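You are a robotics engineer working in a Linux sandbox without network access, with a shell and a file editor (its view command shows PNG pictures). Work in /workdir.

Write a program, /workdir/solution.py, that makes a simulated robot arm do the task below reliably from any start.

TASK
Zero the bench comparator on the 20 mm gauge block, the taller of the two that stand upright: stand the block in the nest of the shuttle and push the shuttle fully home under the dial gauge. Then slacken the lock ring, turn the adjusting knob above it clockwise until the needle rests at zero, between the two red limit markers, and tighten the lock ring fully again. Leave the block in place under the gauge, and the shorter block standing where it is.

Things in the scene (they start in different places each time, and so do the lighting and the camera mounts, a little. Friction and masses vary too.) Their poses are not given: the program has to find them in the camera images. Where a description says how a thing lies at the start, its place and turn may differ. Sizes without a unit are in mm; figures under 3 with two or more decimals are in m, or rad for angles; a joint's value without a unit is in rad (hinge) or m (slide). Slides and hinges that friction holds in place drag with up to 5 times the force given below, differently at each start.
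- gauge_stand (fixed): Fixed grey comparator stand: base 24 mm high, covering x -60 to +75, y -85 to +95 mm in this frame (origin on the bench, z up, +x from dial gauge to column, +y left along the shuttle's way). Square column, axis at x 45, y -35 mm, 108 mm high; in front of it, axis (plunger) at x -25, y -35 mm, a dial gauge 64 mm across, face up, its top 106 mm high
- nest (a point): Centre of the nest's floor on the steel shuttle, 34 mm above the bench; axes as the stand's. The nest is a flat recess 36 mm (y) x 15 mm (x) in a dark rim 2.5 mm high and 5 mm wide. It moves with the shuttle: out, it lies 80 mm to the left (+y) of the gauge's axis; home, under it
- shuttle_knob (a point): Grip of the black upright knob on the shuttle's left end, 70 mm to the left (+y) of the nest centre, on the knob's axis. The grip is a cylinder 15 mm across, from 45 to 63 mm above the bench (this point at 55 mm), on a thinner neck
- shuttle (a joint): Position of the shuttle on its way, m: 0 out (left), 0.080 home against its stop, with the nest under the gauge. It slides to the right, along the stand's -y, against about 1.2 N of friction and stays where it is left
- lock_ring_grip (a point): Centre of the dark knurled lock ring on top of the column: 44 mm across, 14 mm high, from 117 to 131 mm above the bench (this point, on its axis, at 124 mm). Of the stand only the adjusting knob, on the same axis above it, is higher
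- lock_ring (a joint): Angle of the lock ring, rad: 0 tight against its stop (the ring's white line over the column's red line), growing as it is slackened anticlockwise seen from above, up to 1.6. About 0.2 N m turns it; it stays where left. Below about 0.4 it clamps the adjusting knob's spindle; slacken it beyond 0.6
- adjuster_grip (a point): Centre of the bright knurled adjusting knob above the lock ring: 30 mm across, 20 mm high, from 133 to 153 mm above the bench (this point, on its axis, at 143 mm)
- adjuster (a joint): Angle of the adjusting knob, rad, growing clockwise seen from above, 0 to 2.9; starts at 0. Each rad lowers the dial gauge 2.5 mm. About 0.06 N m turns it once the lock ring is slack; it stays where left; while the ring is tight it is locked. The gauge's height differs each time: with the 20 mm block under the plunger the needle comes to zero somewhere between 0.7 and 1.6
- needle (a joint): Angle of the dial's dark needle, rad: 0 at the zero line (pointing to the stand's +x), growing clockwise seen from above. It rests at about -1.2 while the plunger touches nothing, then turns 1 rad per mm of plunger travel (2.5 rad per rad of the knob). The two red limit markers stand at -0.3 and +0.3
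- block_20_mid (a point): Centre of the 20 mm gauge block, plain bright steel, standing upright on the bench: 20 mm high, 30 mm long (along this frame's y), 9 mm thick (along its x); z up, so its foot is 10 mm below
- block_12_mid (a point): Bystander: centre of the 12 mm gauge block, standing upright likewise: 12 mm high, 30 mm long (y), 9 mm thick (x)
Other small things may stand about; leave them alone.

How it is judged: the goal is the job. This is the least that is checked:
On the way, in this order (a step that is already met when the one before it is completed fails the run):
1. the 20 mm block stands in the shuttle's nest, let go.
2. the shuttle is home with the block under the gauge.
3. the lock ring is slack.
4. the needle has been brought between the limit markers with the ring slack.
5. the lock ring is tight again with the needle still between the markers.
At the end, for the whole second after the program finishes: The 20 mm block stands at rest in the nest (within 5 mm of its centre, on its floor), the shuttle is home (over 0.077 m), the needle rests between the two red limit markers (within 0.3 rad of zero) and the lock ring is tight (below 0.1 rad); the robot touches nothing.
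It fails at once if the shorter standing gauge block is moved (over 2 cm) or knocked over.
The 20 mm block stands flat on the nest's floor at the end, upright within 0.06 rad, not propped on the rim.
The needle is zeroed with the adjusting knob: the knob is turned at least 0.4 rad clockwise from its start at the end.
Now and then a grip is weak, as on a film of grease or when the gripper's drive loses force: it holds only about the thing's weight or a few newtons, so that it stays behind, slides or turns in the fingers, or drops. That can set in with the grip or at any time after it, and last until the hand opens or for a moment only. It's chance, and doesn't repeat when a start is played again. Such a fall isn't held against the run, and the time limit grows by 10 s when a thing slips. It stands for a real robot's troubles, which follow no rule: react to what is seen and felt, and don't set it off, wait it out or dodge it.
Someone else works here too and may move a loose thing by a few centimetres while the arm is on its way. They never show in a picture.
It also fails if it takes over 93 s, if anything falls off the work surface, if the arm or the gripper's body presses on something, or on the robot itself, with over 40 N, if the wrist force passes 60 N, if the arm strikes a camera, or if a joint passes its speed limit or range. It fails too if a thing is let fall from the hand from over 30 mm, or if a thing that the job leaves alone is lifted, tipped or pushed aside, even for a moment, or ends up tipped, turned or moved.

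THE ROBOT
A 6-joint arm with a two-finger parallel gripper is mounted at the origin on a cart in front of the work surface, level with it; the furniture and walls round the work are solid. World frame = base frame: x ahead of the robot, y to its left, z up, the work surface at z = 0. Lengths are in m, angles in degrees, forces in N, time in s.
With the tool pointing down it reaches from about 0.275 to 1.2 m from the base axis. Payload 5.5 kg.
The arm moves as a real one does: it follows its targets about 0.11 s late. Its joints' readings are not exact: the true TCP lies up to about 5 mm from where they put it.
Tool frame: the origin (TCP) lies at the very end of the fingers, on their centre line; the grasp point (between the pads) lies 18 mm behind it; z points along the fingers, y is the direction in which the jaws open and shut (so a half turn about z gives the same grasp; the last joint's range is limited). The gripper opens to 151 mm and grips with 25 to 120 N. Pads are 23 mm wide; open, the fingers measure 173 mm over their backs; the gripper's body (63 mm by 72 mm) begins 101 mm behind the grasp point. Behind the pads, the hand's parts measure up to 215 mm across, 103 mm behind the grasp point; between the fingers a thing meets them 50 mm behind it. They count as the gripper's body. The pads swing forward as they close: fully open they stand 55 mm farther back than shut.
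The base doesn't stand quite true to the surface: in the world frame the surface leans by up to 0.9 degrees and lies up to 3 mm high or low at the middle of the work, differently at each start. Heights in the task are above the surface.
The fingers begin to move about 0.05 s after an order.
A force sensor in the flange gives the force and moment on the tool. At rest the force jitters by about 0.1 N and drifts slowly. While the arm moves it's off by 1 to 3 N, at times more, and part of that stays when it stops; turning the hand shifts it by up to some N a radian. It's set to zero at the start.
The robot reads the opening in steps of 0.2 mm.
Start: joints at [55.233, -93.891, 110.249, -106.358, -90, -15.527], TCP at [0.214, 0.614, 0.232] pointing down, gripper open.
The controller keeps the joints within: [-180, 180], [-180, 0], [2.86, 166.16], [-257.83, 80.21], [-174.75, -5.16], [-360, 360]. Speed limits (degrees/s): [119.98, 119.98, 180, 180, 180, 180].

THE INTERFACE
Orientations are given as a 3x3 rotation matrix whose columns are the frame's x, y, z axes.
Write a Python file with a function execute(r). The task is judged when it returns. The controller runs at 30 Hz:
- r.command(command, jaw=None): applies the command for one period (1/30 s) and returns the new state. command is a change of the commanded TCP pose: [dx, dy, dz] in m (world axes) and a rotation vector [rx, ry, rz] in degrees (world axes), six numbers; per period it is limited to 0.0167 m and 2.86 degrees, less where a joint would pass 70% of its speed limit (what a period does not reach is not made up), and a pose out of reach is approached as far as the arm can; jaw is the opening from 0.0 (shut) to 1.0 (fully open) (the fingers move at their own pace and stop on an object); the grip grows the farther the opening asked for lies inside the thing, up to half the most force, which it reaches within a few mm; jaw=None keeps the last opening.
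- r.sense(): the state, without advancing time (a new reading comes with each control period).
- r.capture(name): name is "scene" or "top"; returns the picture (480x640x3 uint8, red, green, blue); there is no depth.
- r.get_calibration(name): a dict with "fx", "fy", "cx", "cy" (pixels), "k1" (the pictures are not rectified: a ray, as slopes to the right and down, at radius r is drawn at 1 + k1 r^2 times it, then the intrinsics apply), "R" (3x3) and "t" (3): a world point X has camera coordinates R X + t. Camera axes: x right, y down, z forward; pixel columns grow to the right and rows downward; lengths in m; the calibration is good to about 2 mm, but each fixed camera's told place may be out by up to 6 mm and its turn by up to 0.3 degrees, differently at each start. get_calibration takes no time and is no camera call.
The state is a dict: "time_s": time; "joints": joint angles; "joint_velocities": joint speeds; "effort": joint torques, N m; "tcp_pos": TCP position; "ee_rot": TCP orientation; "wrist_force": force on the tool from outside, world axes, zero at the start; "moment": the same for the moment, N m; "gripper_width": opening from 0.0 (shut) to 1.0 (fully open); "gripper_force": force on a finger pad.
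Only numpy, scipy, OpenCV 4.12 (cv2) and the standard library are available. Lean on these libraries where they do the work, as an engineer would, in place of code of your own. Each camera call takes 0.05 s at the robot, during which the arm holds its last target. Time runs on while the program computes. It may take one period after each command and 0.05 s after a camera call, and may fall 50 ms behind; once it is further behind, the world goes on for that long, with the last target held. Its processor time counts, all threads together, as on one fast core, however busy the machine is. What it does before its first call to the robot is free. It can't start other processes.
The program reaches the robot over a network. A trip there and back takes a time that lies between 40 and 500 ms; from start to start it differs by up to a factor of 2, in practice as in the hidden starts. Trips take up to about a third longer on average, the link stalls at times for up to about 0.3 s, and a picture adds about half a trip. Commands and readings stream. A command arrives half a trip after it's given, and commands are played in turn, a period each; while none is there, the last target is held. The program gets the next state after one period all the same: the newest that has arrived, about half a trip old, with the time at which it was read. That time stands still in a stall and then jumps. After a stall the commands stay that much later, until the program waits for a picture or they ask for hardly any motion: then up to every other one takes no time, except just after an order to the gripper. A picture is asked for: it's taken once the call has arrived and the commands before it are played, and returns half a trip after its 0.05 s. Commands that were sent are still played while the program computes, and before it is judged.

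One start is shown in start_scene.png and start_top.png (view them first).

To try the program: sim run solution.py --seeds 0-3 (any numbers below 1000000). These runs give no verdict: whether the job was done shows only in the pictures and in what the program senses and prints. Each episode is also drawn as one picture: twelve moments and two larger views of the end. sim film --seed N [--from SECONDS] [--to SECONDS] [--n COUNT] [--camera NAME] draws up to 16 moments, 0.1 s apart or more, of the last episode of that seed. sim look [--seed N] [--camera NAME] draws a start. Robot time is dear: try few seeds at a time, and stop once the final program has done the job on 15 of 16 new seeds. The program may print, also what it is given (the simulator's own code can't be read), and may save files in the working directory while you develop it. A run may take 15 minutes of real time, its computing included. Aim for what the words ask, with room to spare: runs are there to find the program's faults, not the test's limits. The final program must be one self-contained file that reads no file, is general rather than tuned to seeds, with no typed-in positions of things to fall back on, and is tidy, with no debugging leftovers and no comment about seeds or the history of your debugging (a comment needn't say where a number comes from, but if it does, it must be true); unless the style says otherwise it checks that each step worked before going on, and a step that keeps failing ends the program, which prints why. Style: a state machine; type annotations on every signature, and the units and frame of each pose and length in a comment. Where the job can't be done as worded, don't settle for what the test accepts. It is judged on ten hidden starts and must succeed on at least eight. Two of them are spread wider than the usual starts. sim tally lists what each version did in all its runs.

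View /workdir/start_scene.png

View /workdir/start_top.png

```bash
cd /workdir; ls -la; sim --help; sim run --help; sim look --help; sim film --help; nproc; python3 -V
```

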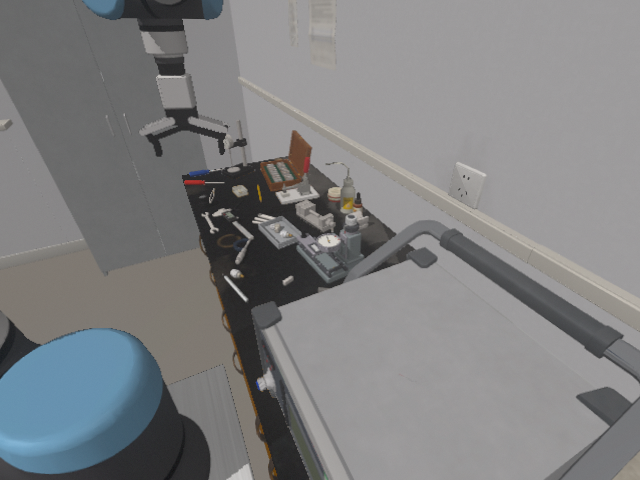

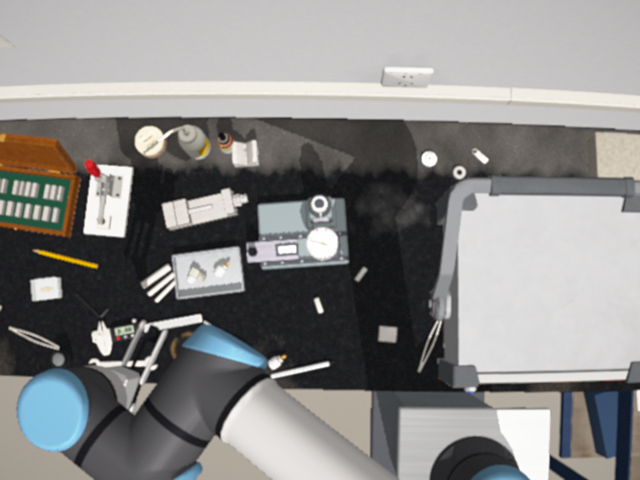

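```text
total 760
drwxr-xr-x  3 agent agent   4096 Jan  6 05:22 .
drwxr-xr-x 23 root  root    4096 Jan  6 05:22 ..
drwxr-xr-x  2 agent agent   4096 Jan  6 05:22 pics
-rw-r--r--  1 agent agent 370935 Jan  1  1970 start_scene.png
-rw-r--r--  1 agent agent 390738 Jan  1  1970 start_top.png
usage: sim [-h] {run,look,film,tally} ...

positional arguments:
  {run,look,film,tally}

options:
  -h, --help            show this help message and exit
usage: sim run [-h] [--seeds SEEDS] [--film] program

positional arguments:
  program

options:
  -h, --help     show this help message and exit
  --seeds SEEDS
  --film
usage: sim look [-h] [--seed SEED] [--camera CAMERA]

options:
  -h, --help       show this help message and exit
  --seed SEED
  --camera CAMERA
usage: sim film [-h] [--seed SEED] [--from START] [--to STOP] [--n N]
                [--camera CAMERA]

options:
  -h, --help       show this help message and exit
  --seed SEED
  --from START
  --to STOP
  --n N
  --camera CAMERA
4
Python 3.13.15
```

```bash
cd /workdir; mkdir -p dev data; cat > dev/grab.py <<'E'
import numpy as np, cv2, pickle, time, os
def execute(r):
    s=r.sense(); print(s)
    d={'s':s}
    for n in ('top','scene'):
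        d[n]=[r.capture(n) for _ in range(3)]
        d['c'+n]=r.get_calibration(n); print(d['c'+n]); print(r.sense()['time_s'])
    k=len(os.listdir('/workdir/data'))
    pickle.dump(d,open(f'/workdir/data/g{k}.pkl','wb'))
E
time sim run dev/grab.py --seeds 0-0; ls pics data; sim look --seed 1; sim look --seed 1 --camera foo; sim tally
```

```text
seed 0: ran (2.5 s)
  peaks (forces smoothed over 0.04 s; joint_speed as a share of its limit): {'wrist_N': 0.04, 'joint_speed': 0.0}
  printed:
    {'time_s': 0.0, 'joints': array([  55.23292839,  -93.89069153,  110.24890791, -106.35807943,
            -90.00013127,  -15.52766887]), 'joint_velocities': array([ 0.0983398 , -0.05159868, -0.18528702, -0.0637597 , -0.13956   ,
           -0.00740459]), 'effort': array([ 2.57758854e-02, -4.09136490e+01, -4.70643001e+01, -4.50710122e+00,
           -6.48791305e-03,  6.07996347e-03]), 'tcp_pos': array([0.21420074, 0.61370498, 0.23200748]), 'ee_rot': array([[ 3.29516024e-01,  9.44149983e-01,  5.19114015e-07],
           [ 9.44149983e-01, -3.29516024e-01, -3.27003454e-06],
           [-2.91634667e-06,  1.56765027e-06, -1.00000000e+00]]), 'wrist_force': array([0., 0., 0.]), 'moment': array([-6.06161435e-05, -8.52888504e-04,  5.15921126e-04]), 'gripper_force': 0.0, 'gripper_width': 0.9994827586206897}
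    {'fx': 693.6681256607043, 'fy': 693.6681256607043, 'cx': 329.29924979808146, 'cy': 255.15901885443552, 'k1': -0.2144478479278298, 'R': array([[ 0.00266695, -0.99997497, -0.00655307],
           [-0.99532265, -0.00202159, -0.09658543],
           [ 0.09656976,  0.00678001, -0.99530313]]), 't': array([0.31645043, 0.47473596, 1.37791141])}
    0.55
    {'fx': 332.1075005513778, 'fy': 332.1075005513778, 'cx': 318.9662262272844, 'cy': 238.75460819445806, 'k1': 0.018165925261191377, 'R': array([[ 0.90661374, -0.42084987, -0.03060911],
           [-0.26664581, -0.51517678, -0.81455073],
           [ 0.32703447,  0.74664467, -0.5792842 ]]), 't': array([-0.27359728,  0.35538185,  0.54339767])}
    1.15
1 run
data:
g0.pkl

pics:
picture: /workdir/pics/look_1.png
version 1, dev/grab.py: 1 runs, on seeds 0; peak wrist force 0 N, highest fall 0 mm, largest shift of a thing to be left alone 0 mm
The program as it stands hasn't run.

real	0m7.454s
user	0m0.025s
sys	0m0.004s
refused: cameras: scene, top
```

```bash
cd /workdir; for s in 0 1 2 3 4 5 6 7 8 9 10 11; do sim look --seed $s --camera top; done; ls -la pics; python3 -c "
import cv2;import glob
for f in glob.glob('pics/*'): print(f,cv2.imread(f).shape)"
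```

View /workdir/pics/look_1.png

```text
picture: /workdir/pics/look_3.png
picture: /workdir/pics/look_4.png
picture: /workdir/pics/look_5.png
picture: /workdir/pics/look_6.png
picture: /workdir/pics/look_7.png
picture: /workdir/pics/look_8.png
picture: /workdir/pics/look_9.png
picture: /workdir/pics/look_10.png
picture: /workdir/pics/look_11.png
picture: /workdir/pics/look_12.png
picture: /workdir/pics/look_13.png
picture: /workdir/pics/look_14.png
total 5084
drwxr-xr-x 2 agent agent   4096 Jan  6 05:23 .
drwxr-xr-x 5 agent agent   4096 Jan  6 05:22 ..
-rw-r--r-- 1 agent agent 382924 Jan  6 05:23 look_1.png
-rw-r--r-- 1 agent agent 405658 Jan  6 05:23 look_10.png
-rw-r--r-- 1 agent agent 403403 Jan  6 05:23 look_11.png
-rw-r--r-- 1 agent agent 401436 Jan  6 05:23 look_12.png
-rw-r--r-- 1 agent agent 384921 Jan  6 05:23 look_13.png
-rw-r--r-- 1 agent agent 395150 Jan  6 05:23 look_14.png
-rw-r--r-- 1 agent agent 396243 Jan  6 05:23 look_3.png
-rw-r--r-- 1 agent agent 400088 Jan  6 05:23 look_4.png
-rw-r--r-- 1 agent agent 406304 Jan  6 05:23 look_5.png
-rw-r--r-- 1 agent agent 395208 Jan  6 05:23 look_6.png
-rw-r--r-- 1 agent agent 402504 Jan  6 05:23 look_7.png
-rw-r--r-- 1 agent agent 402958 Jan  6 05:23 look_8.png
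-rw-r--r-- 1 agent agent 392945 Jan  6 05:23 look_9.png
pics/look_12.png (480, 640, 3)
pics/look_5.png (480, 640, 3)
pics/look_10.png (480, 640, 3)
pics/look_8.png (480, 640, 3)
pics/look_9.png (480, 640, 3)
pics/look_4.png (480, 640, 3)
pics/look_3.png (480, 640, 3)
pics/look_6.png (480, 640, 3)
pics/look_7.png (480, 640, 3)
pics/look_14.png (480, 640, 3)
pics/look_13.png (480, 640, 3)
pics/look_11.png (480, 640, 3)
pics/look_1.png (480, 640, 3)
```

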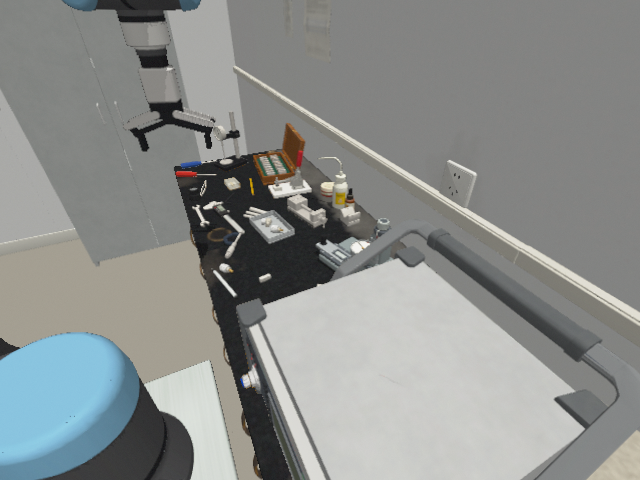

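```bash
cd /workdir; python3 -c "
import cv2,numpy as np
ims=[cv2.resize(cv2.imread(f'pics/look_{i}.png')[130:390,190:490],None,fx=2,fy=2,interpolation=cv2.INTER_CUBIC) for i in range(3,15)]
cv2.imwrite('/tmp/a.png',np.vstack([np.hstack(ims[i:i+3]) for i in (0,3)]))
cv2.imwrite('/tmp/b.png',np.vstack([np.hstack(ims[i:i+3]) for i in (6,9)]))
cv2.imwrite('/tmp/c.png',cv2.resize(cv2.imread('start_top.png')[180:360,230:410],None,fx=6,fy=6,interpolation=cv2.INTER_CUBIC))
cv2.imwrite('/tmp/d.png',cv2.resize(cv2.imread('start_scene.png')[190:320,260:400],None,fx=7,fy=7,interpolation=cv2.INTER_CUBIC))
"
```

View /tmp/a.png

View /tmp/b.png

View /tmp/c.png

View /tmp/d.png

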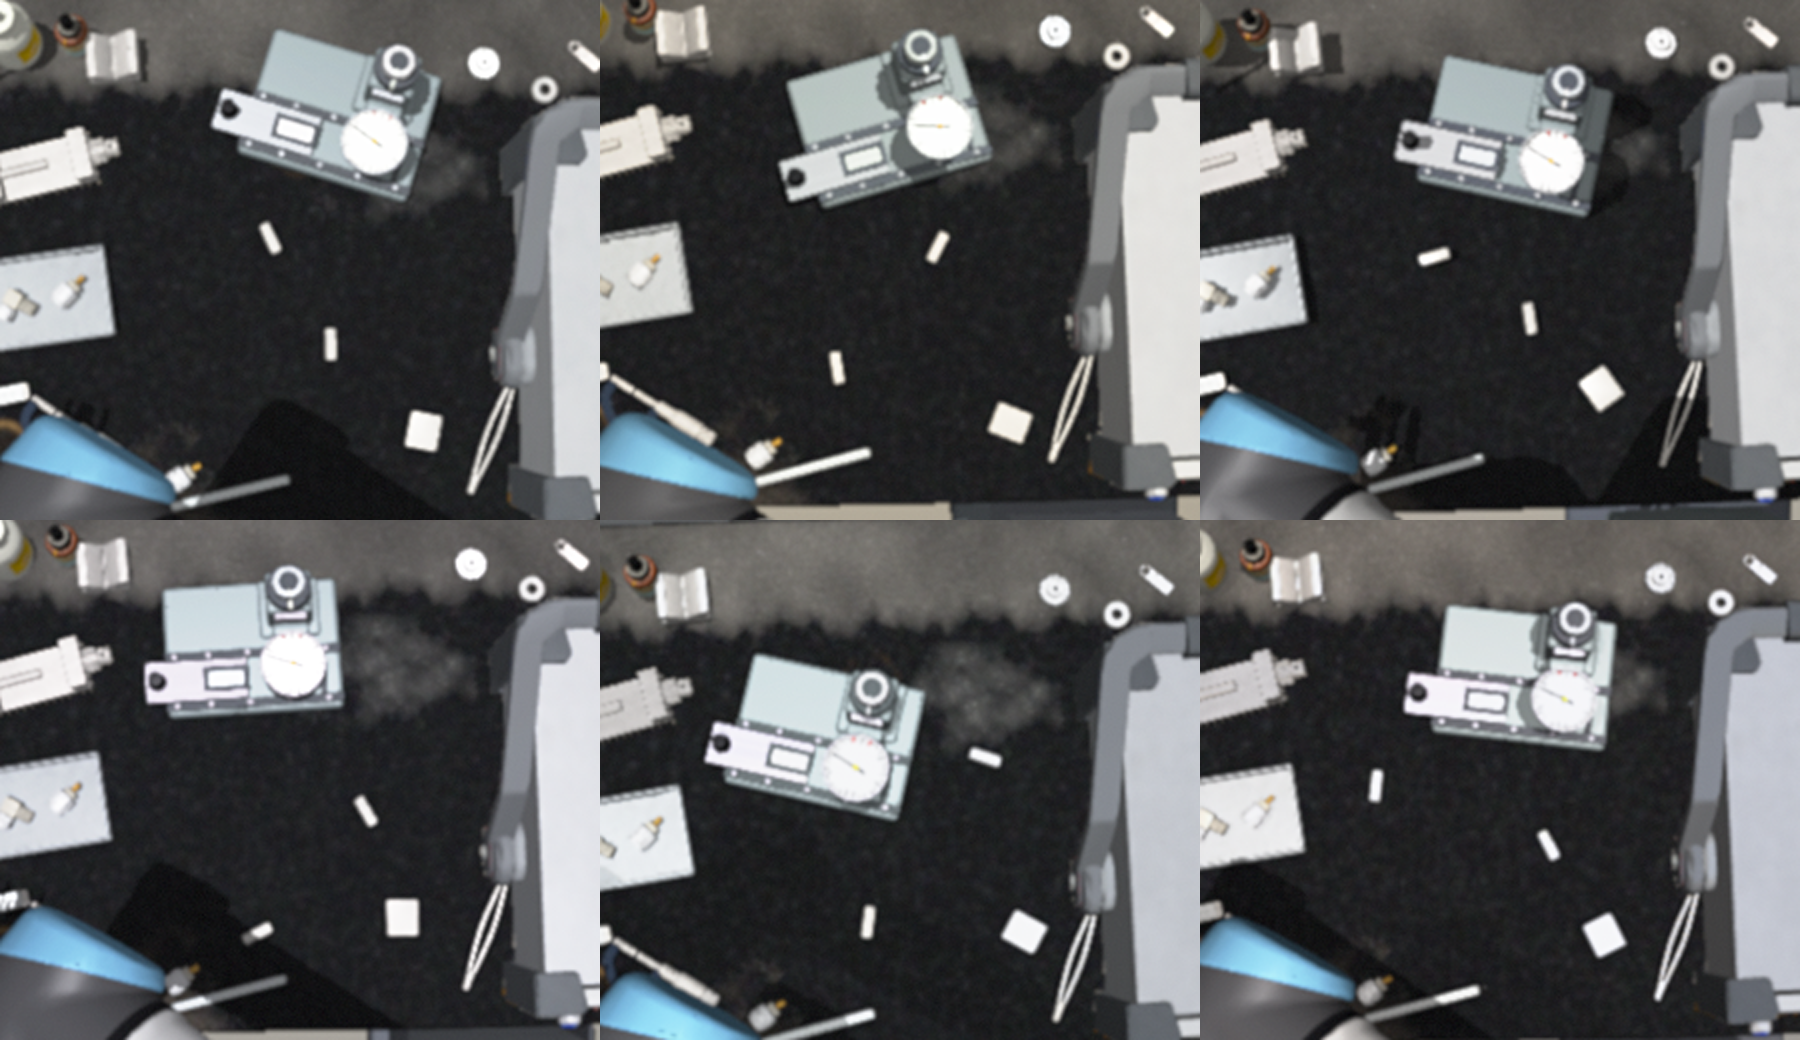

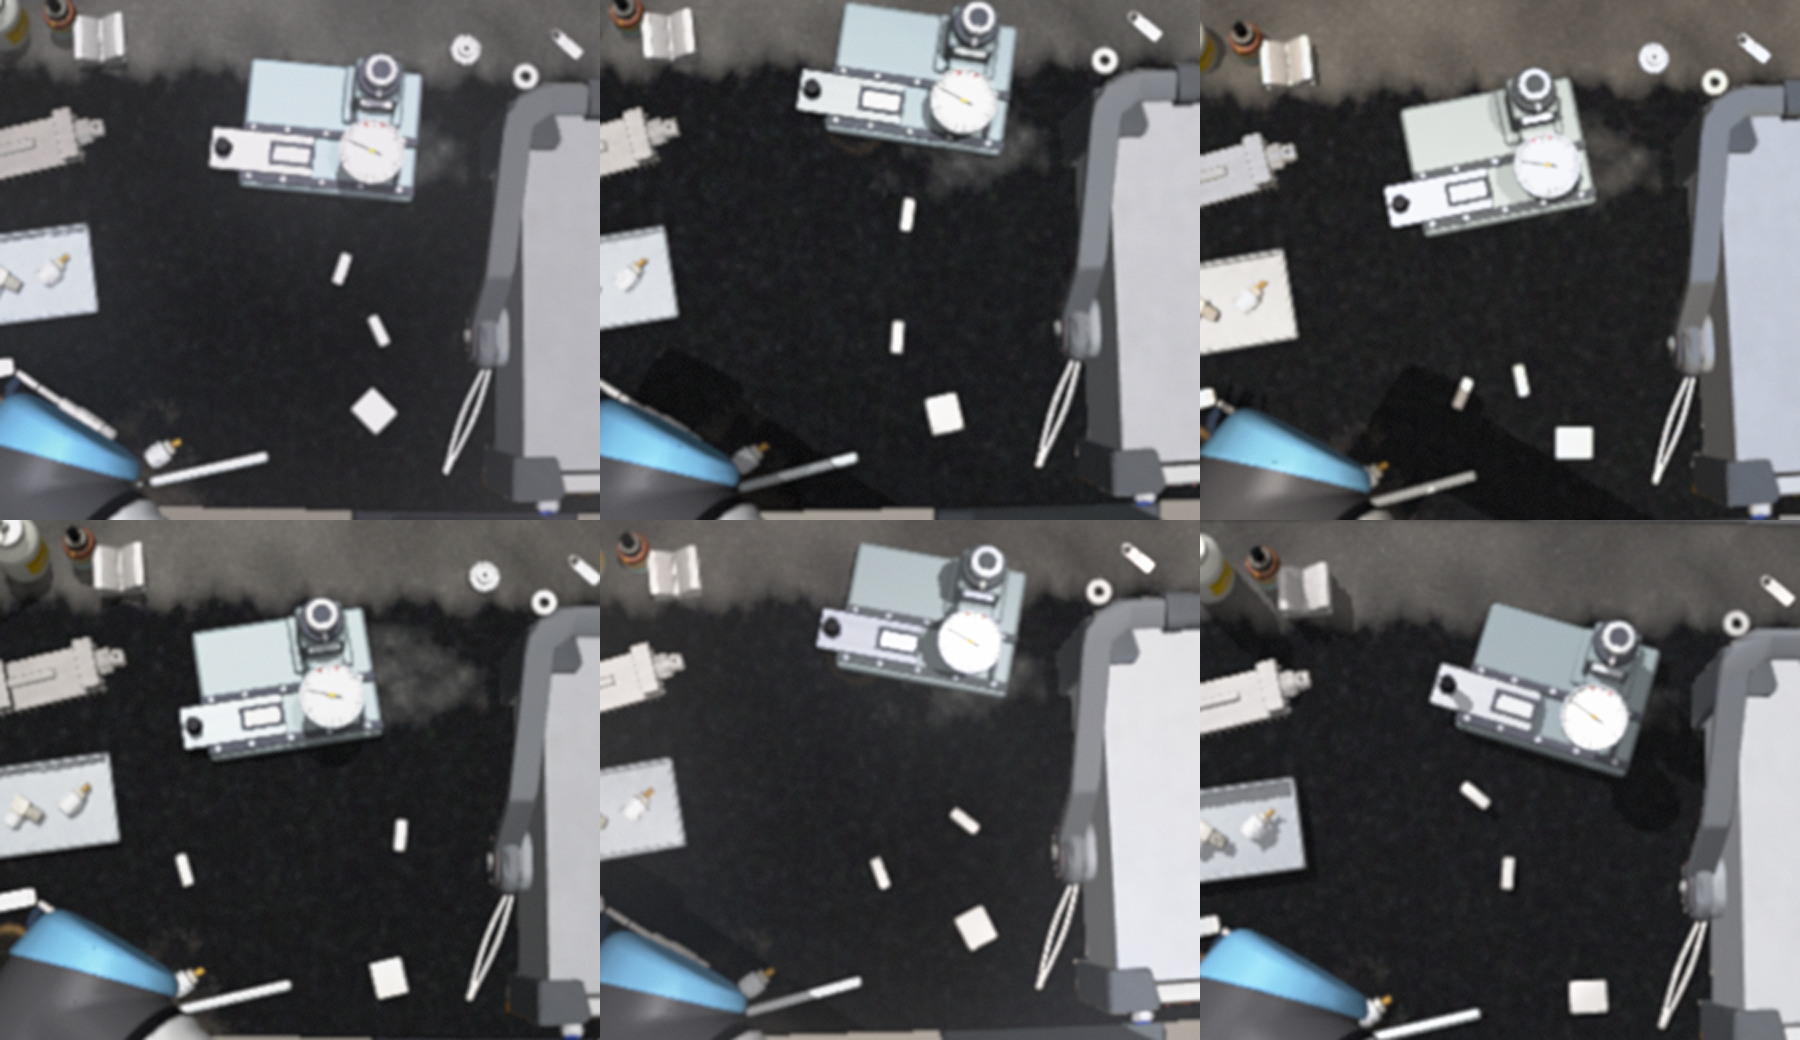

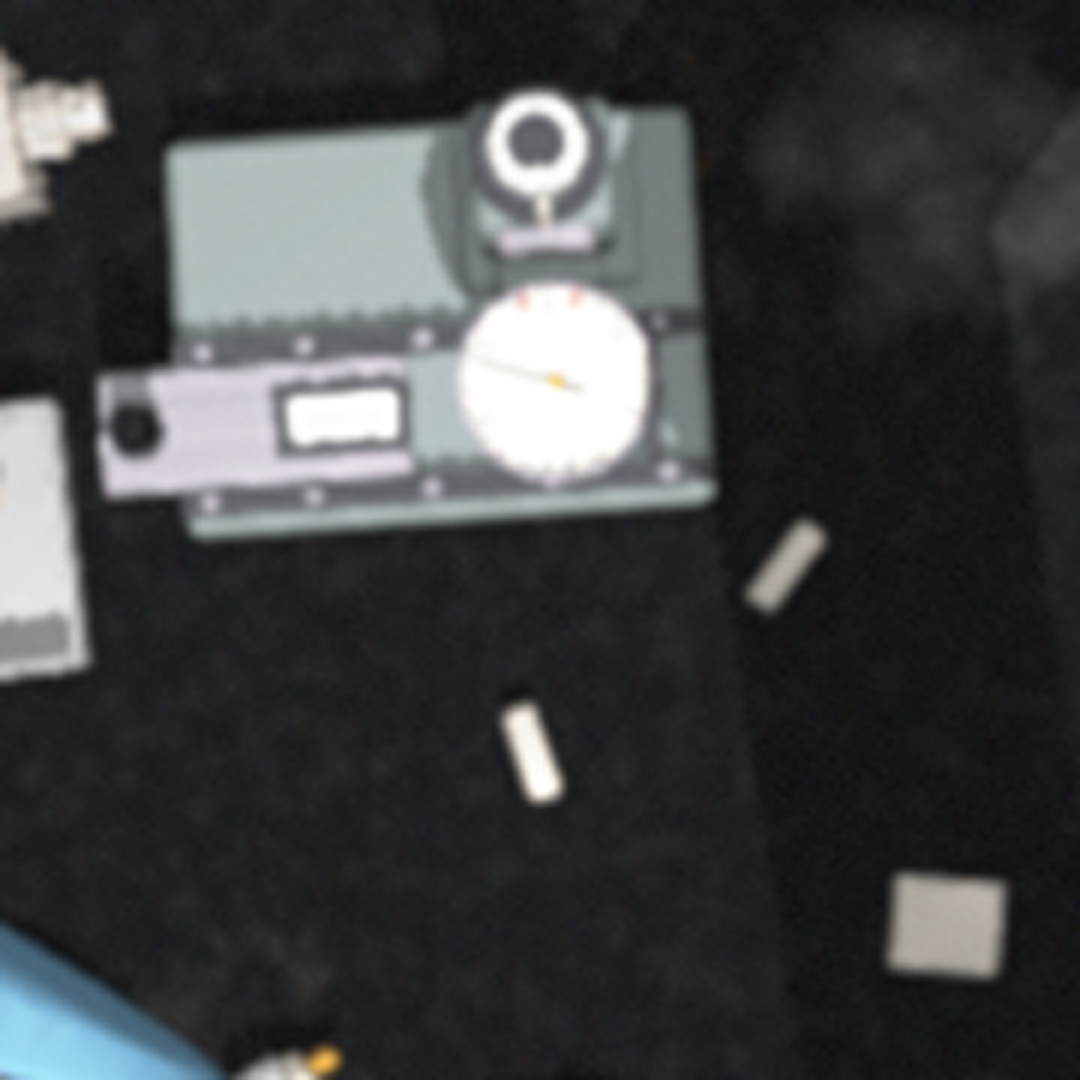

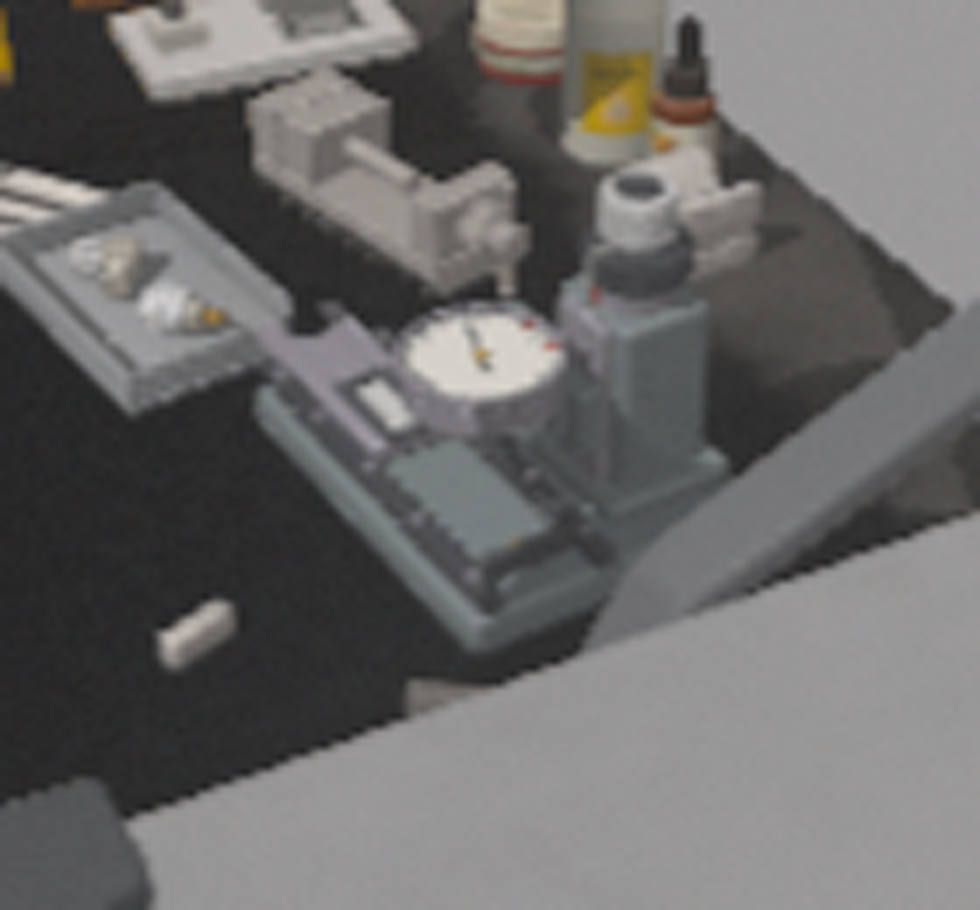

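```bash
cd /workdir; for s in 0 1 2 3 4 5 6 7 8 9 10 11; do sim look --seed $s --camera scene; done | tail -1; python3 -c "
import cv2,numpy as np
ims=[cv2.resize(cv2.imread(f'pics/look_{i}.png')[200:340,230:410],None,fx=2.7,fy=2.7,interpolation=cv2.INTER_CUBIC) for i in range(15,27)]
cv2.imwrite('/tmp/a.png',np.vstack([np.hstack(ims[i:i+4]) for i in (0,4,8)]))
"
```

View /tmp/a.png

```text
picture: /workdir/pics/look_26.png
```

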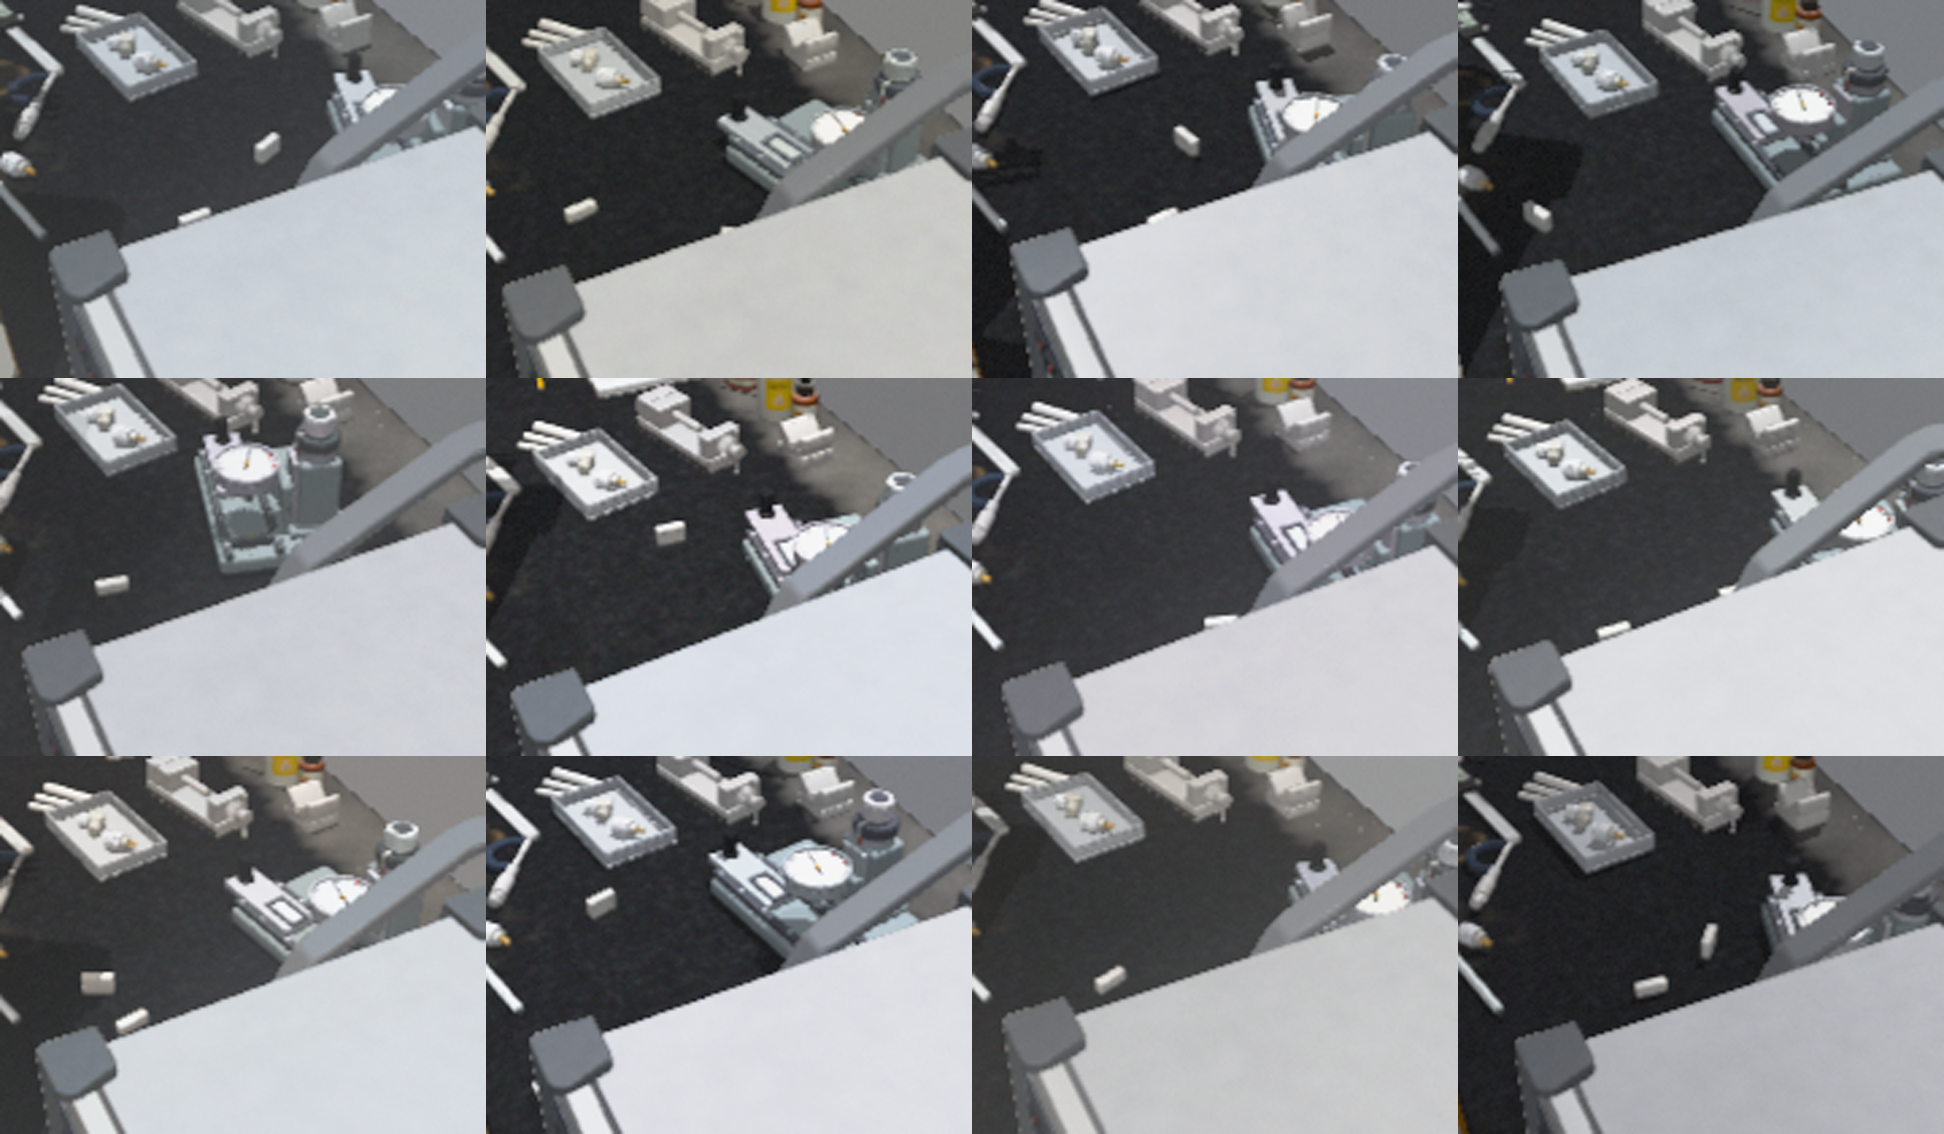

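```bash
cd /workdir; cat > dev/geo.py <<'E'
import numpy as np, cv2, pickle
def proj(c,X):
    P=np.asarray(X,float)@c['R'].T+c['t']; n=P[...,:2]/P[...,2:]
    n=n*(1+c['k1']*(n**2).sum(-1,keepdims=True))
    return n*[c['fx'],c['fy']]+[c['cx'],c['cy']]
def ray(c,uv):
    d=(np.asarray(uv,float)-[c['cx'],c['cy']])/[c['fx'],c['fy']]; n=d.copy()
    for _ in range(20): n=d/(1+c['k1']*(n**2).sum())
    return -c['R'].T@c['t'], c['R'].T@np.r_[n,1]
def back(c,uv,z):
    o,d=ray(c,uv); return o+d*(z-o[2])/d[2]
def tri(c1,u1,c2,u2):
    o1,d1=ray(c1,u1);o2,d2=ray(c2,u2)
    s=np.linalg.lstsq(np.c_[d1,-d2],o2-o1,rcond=None)[0]
    return (o1+s[0]*d1).round(3),(o2+s[1]*d2).round(3)
def fk(q):
    d=[.1807,0,0,.17415,.11985,.11655];a=[0,-.6127,-.57155,0,0,0];al=[90,0,0,90,-90,0]
    T=np.diag([-1.,-1,1,1]);out=[]
    for i in range(6):
        t=np.radians(q[i]);A=np.radians(al[i]);c,s=np.cos(t),np.sin(t);ca,sa=np.cos(A),np.sin(A)
        T=T@np.array([[c,-s*ca,s*sa,a[i]*c],[s,c*ca,-c*sa,a[i]*s],[0,sa,ca,d[i]],[0,0,0,1]]);out.append(T)
    return out
E
python3 -c "
import sys;sys.path.insert(0,'dev')
from geo import *
d=pickle.load(open('data/g0.pkl','rb'))
for T in fk(d['s']['joints']): print(T[:3,3].round(4))
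cv2.imwrite('/tmp/a.png',np.vstack([cv2.resize(d[n][0][...,::-1],None,fx=2,fy=2,interpolation=cv2.INTER_CUBIC) for n in('top','scene')]))
print(np.std(d['top'][0].astype(float)-d['top'][1]))
c=d['ctop']
for uv in [(190,130),(490,390),(377,200),(325,249),(355,302)]: print(back(c,uv,.02))
"
```

View /tmp/a.png

```text
[0.     0.     0.1807]
[-0.0237 -0.0342  0.792 ]
[0.289  0.4164 0.631 ]
[0.146  0.5157 0.631 ]
[0.2143 0.6141 0.631 ]
[0.2143 0.6141 0.5145]
1.3081315583003479
[0.73789559 0.61087659 0.02      ]
[ 0.20044182 -0.00888105  0.02      ]
[0.58799777 0.22026861 0.02      ]
[0.48691706 0.3263482  0.02      ]
[0.37962421 0.26553262 0.02      ]
```

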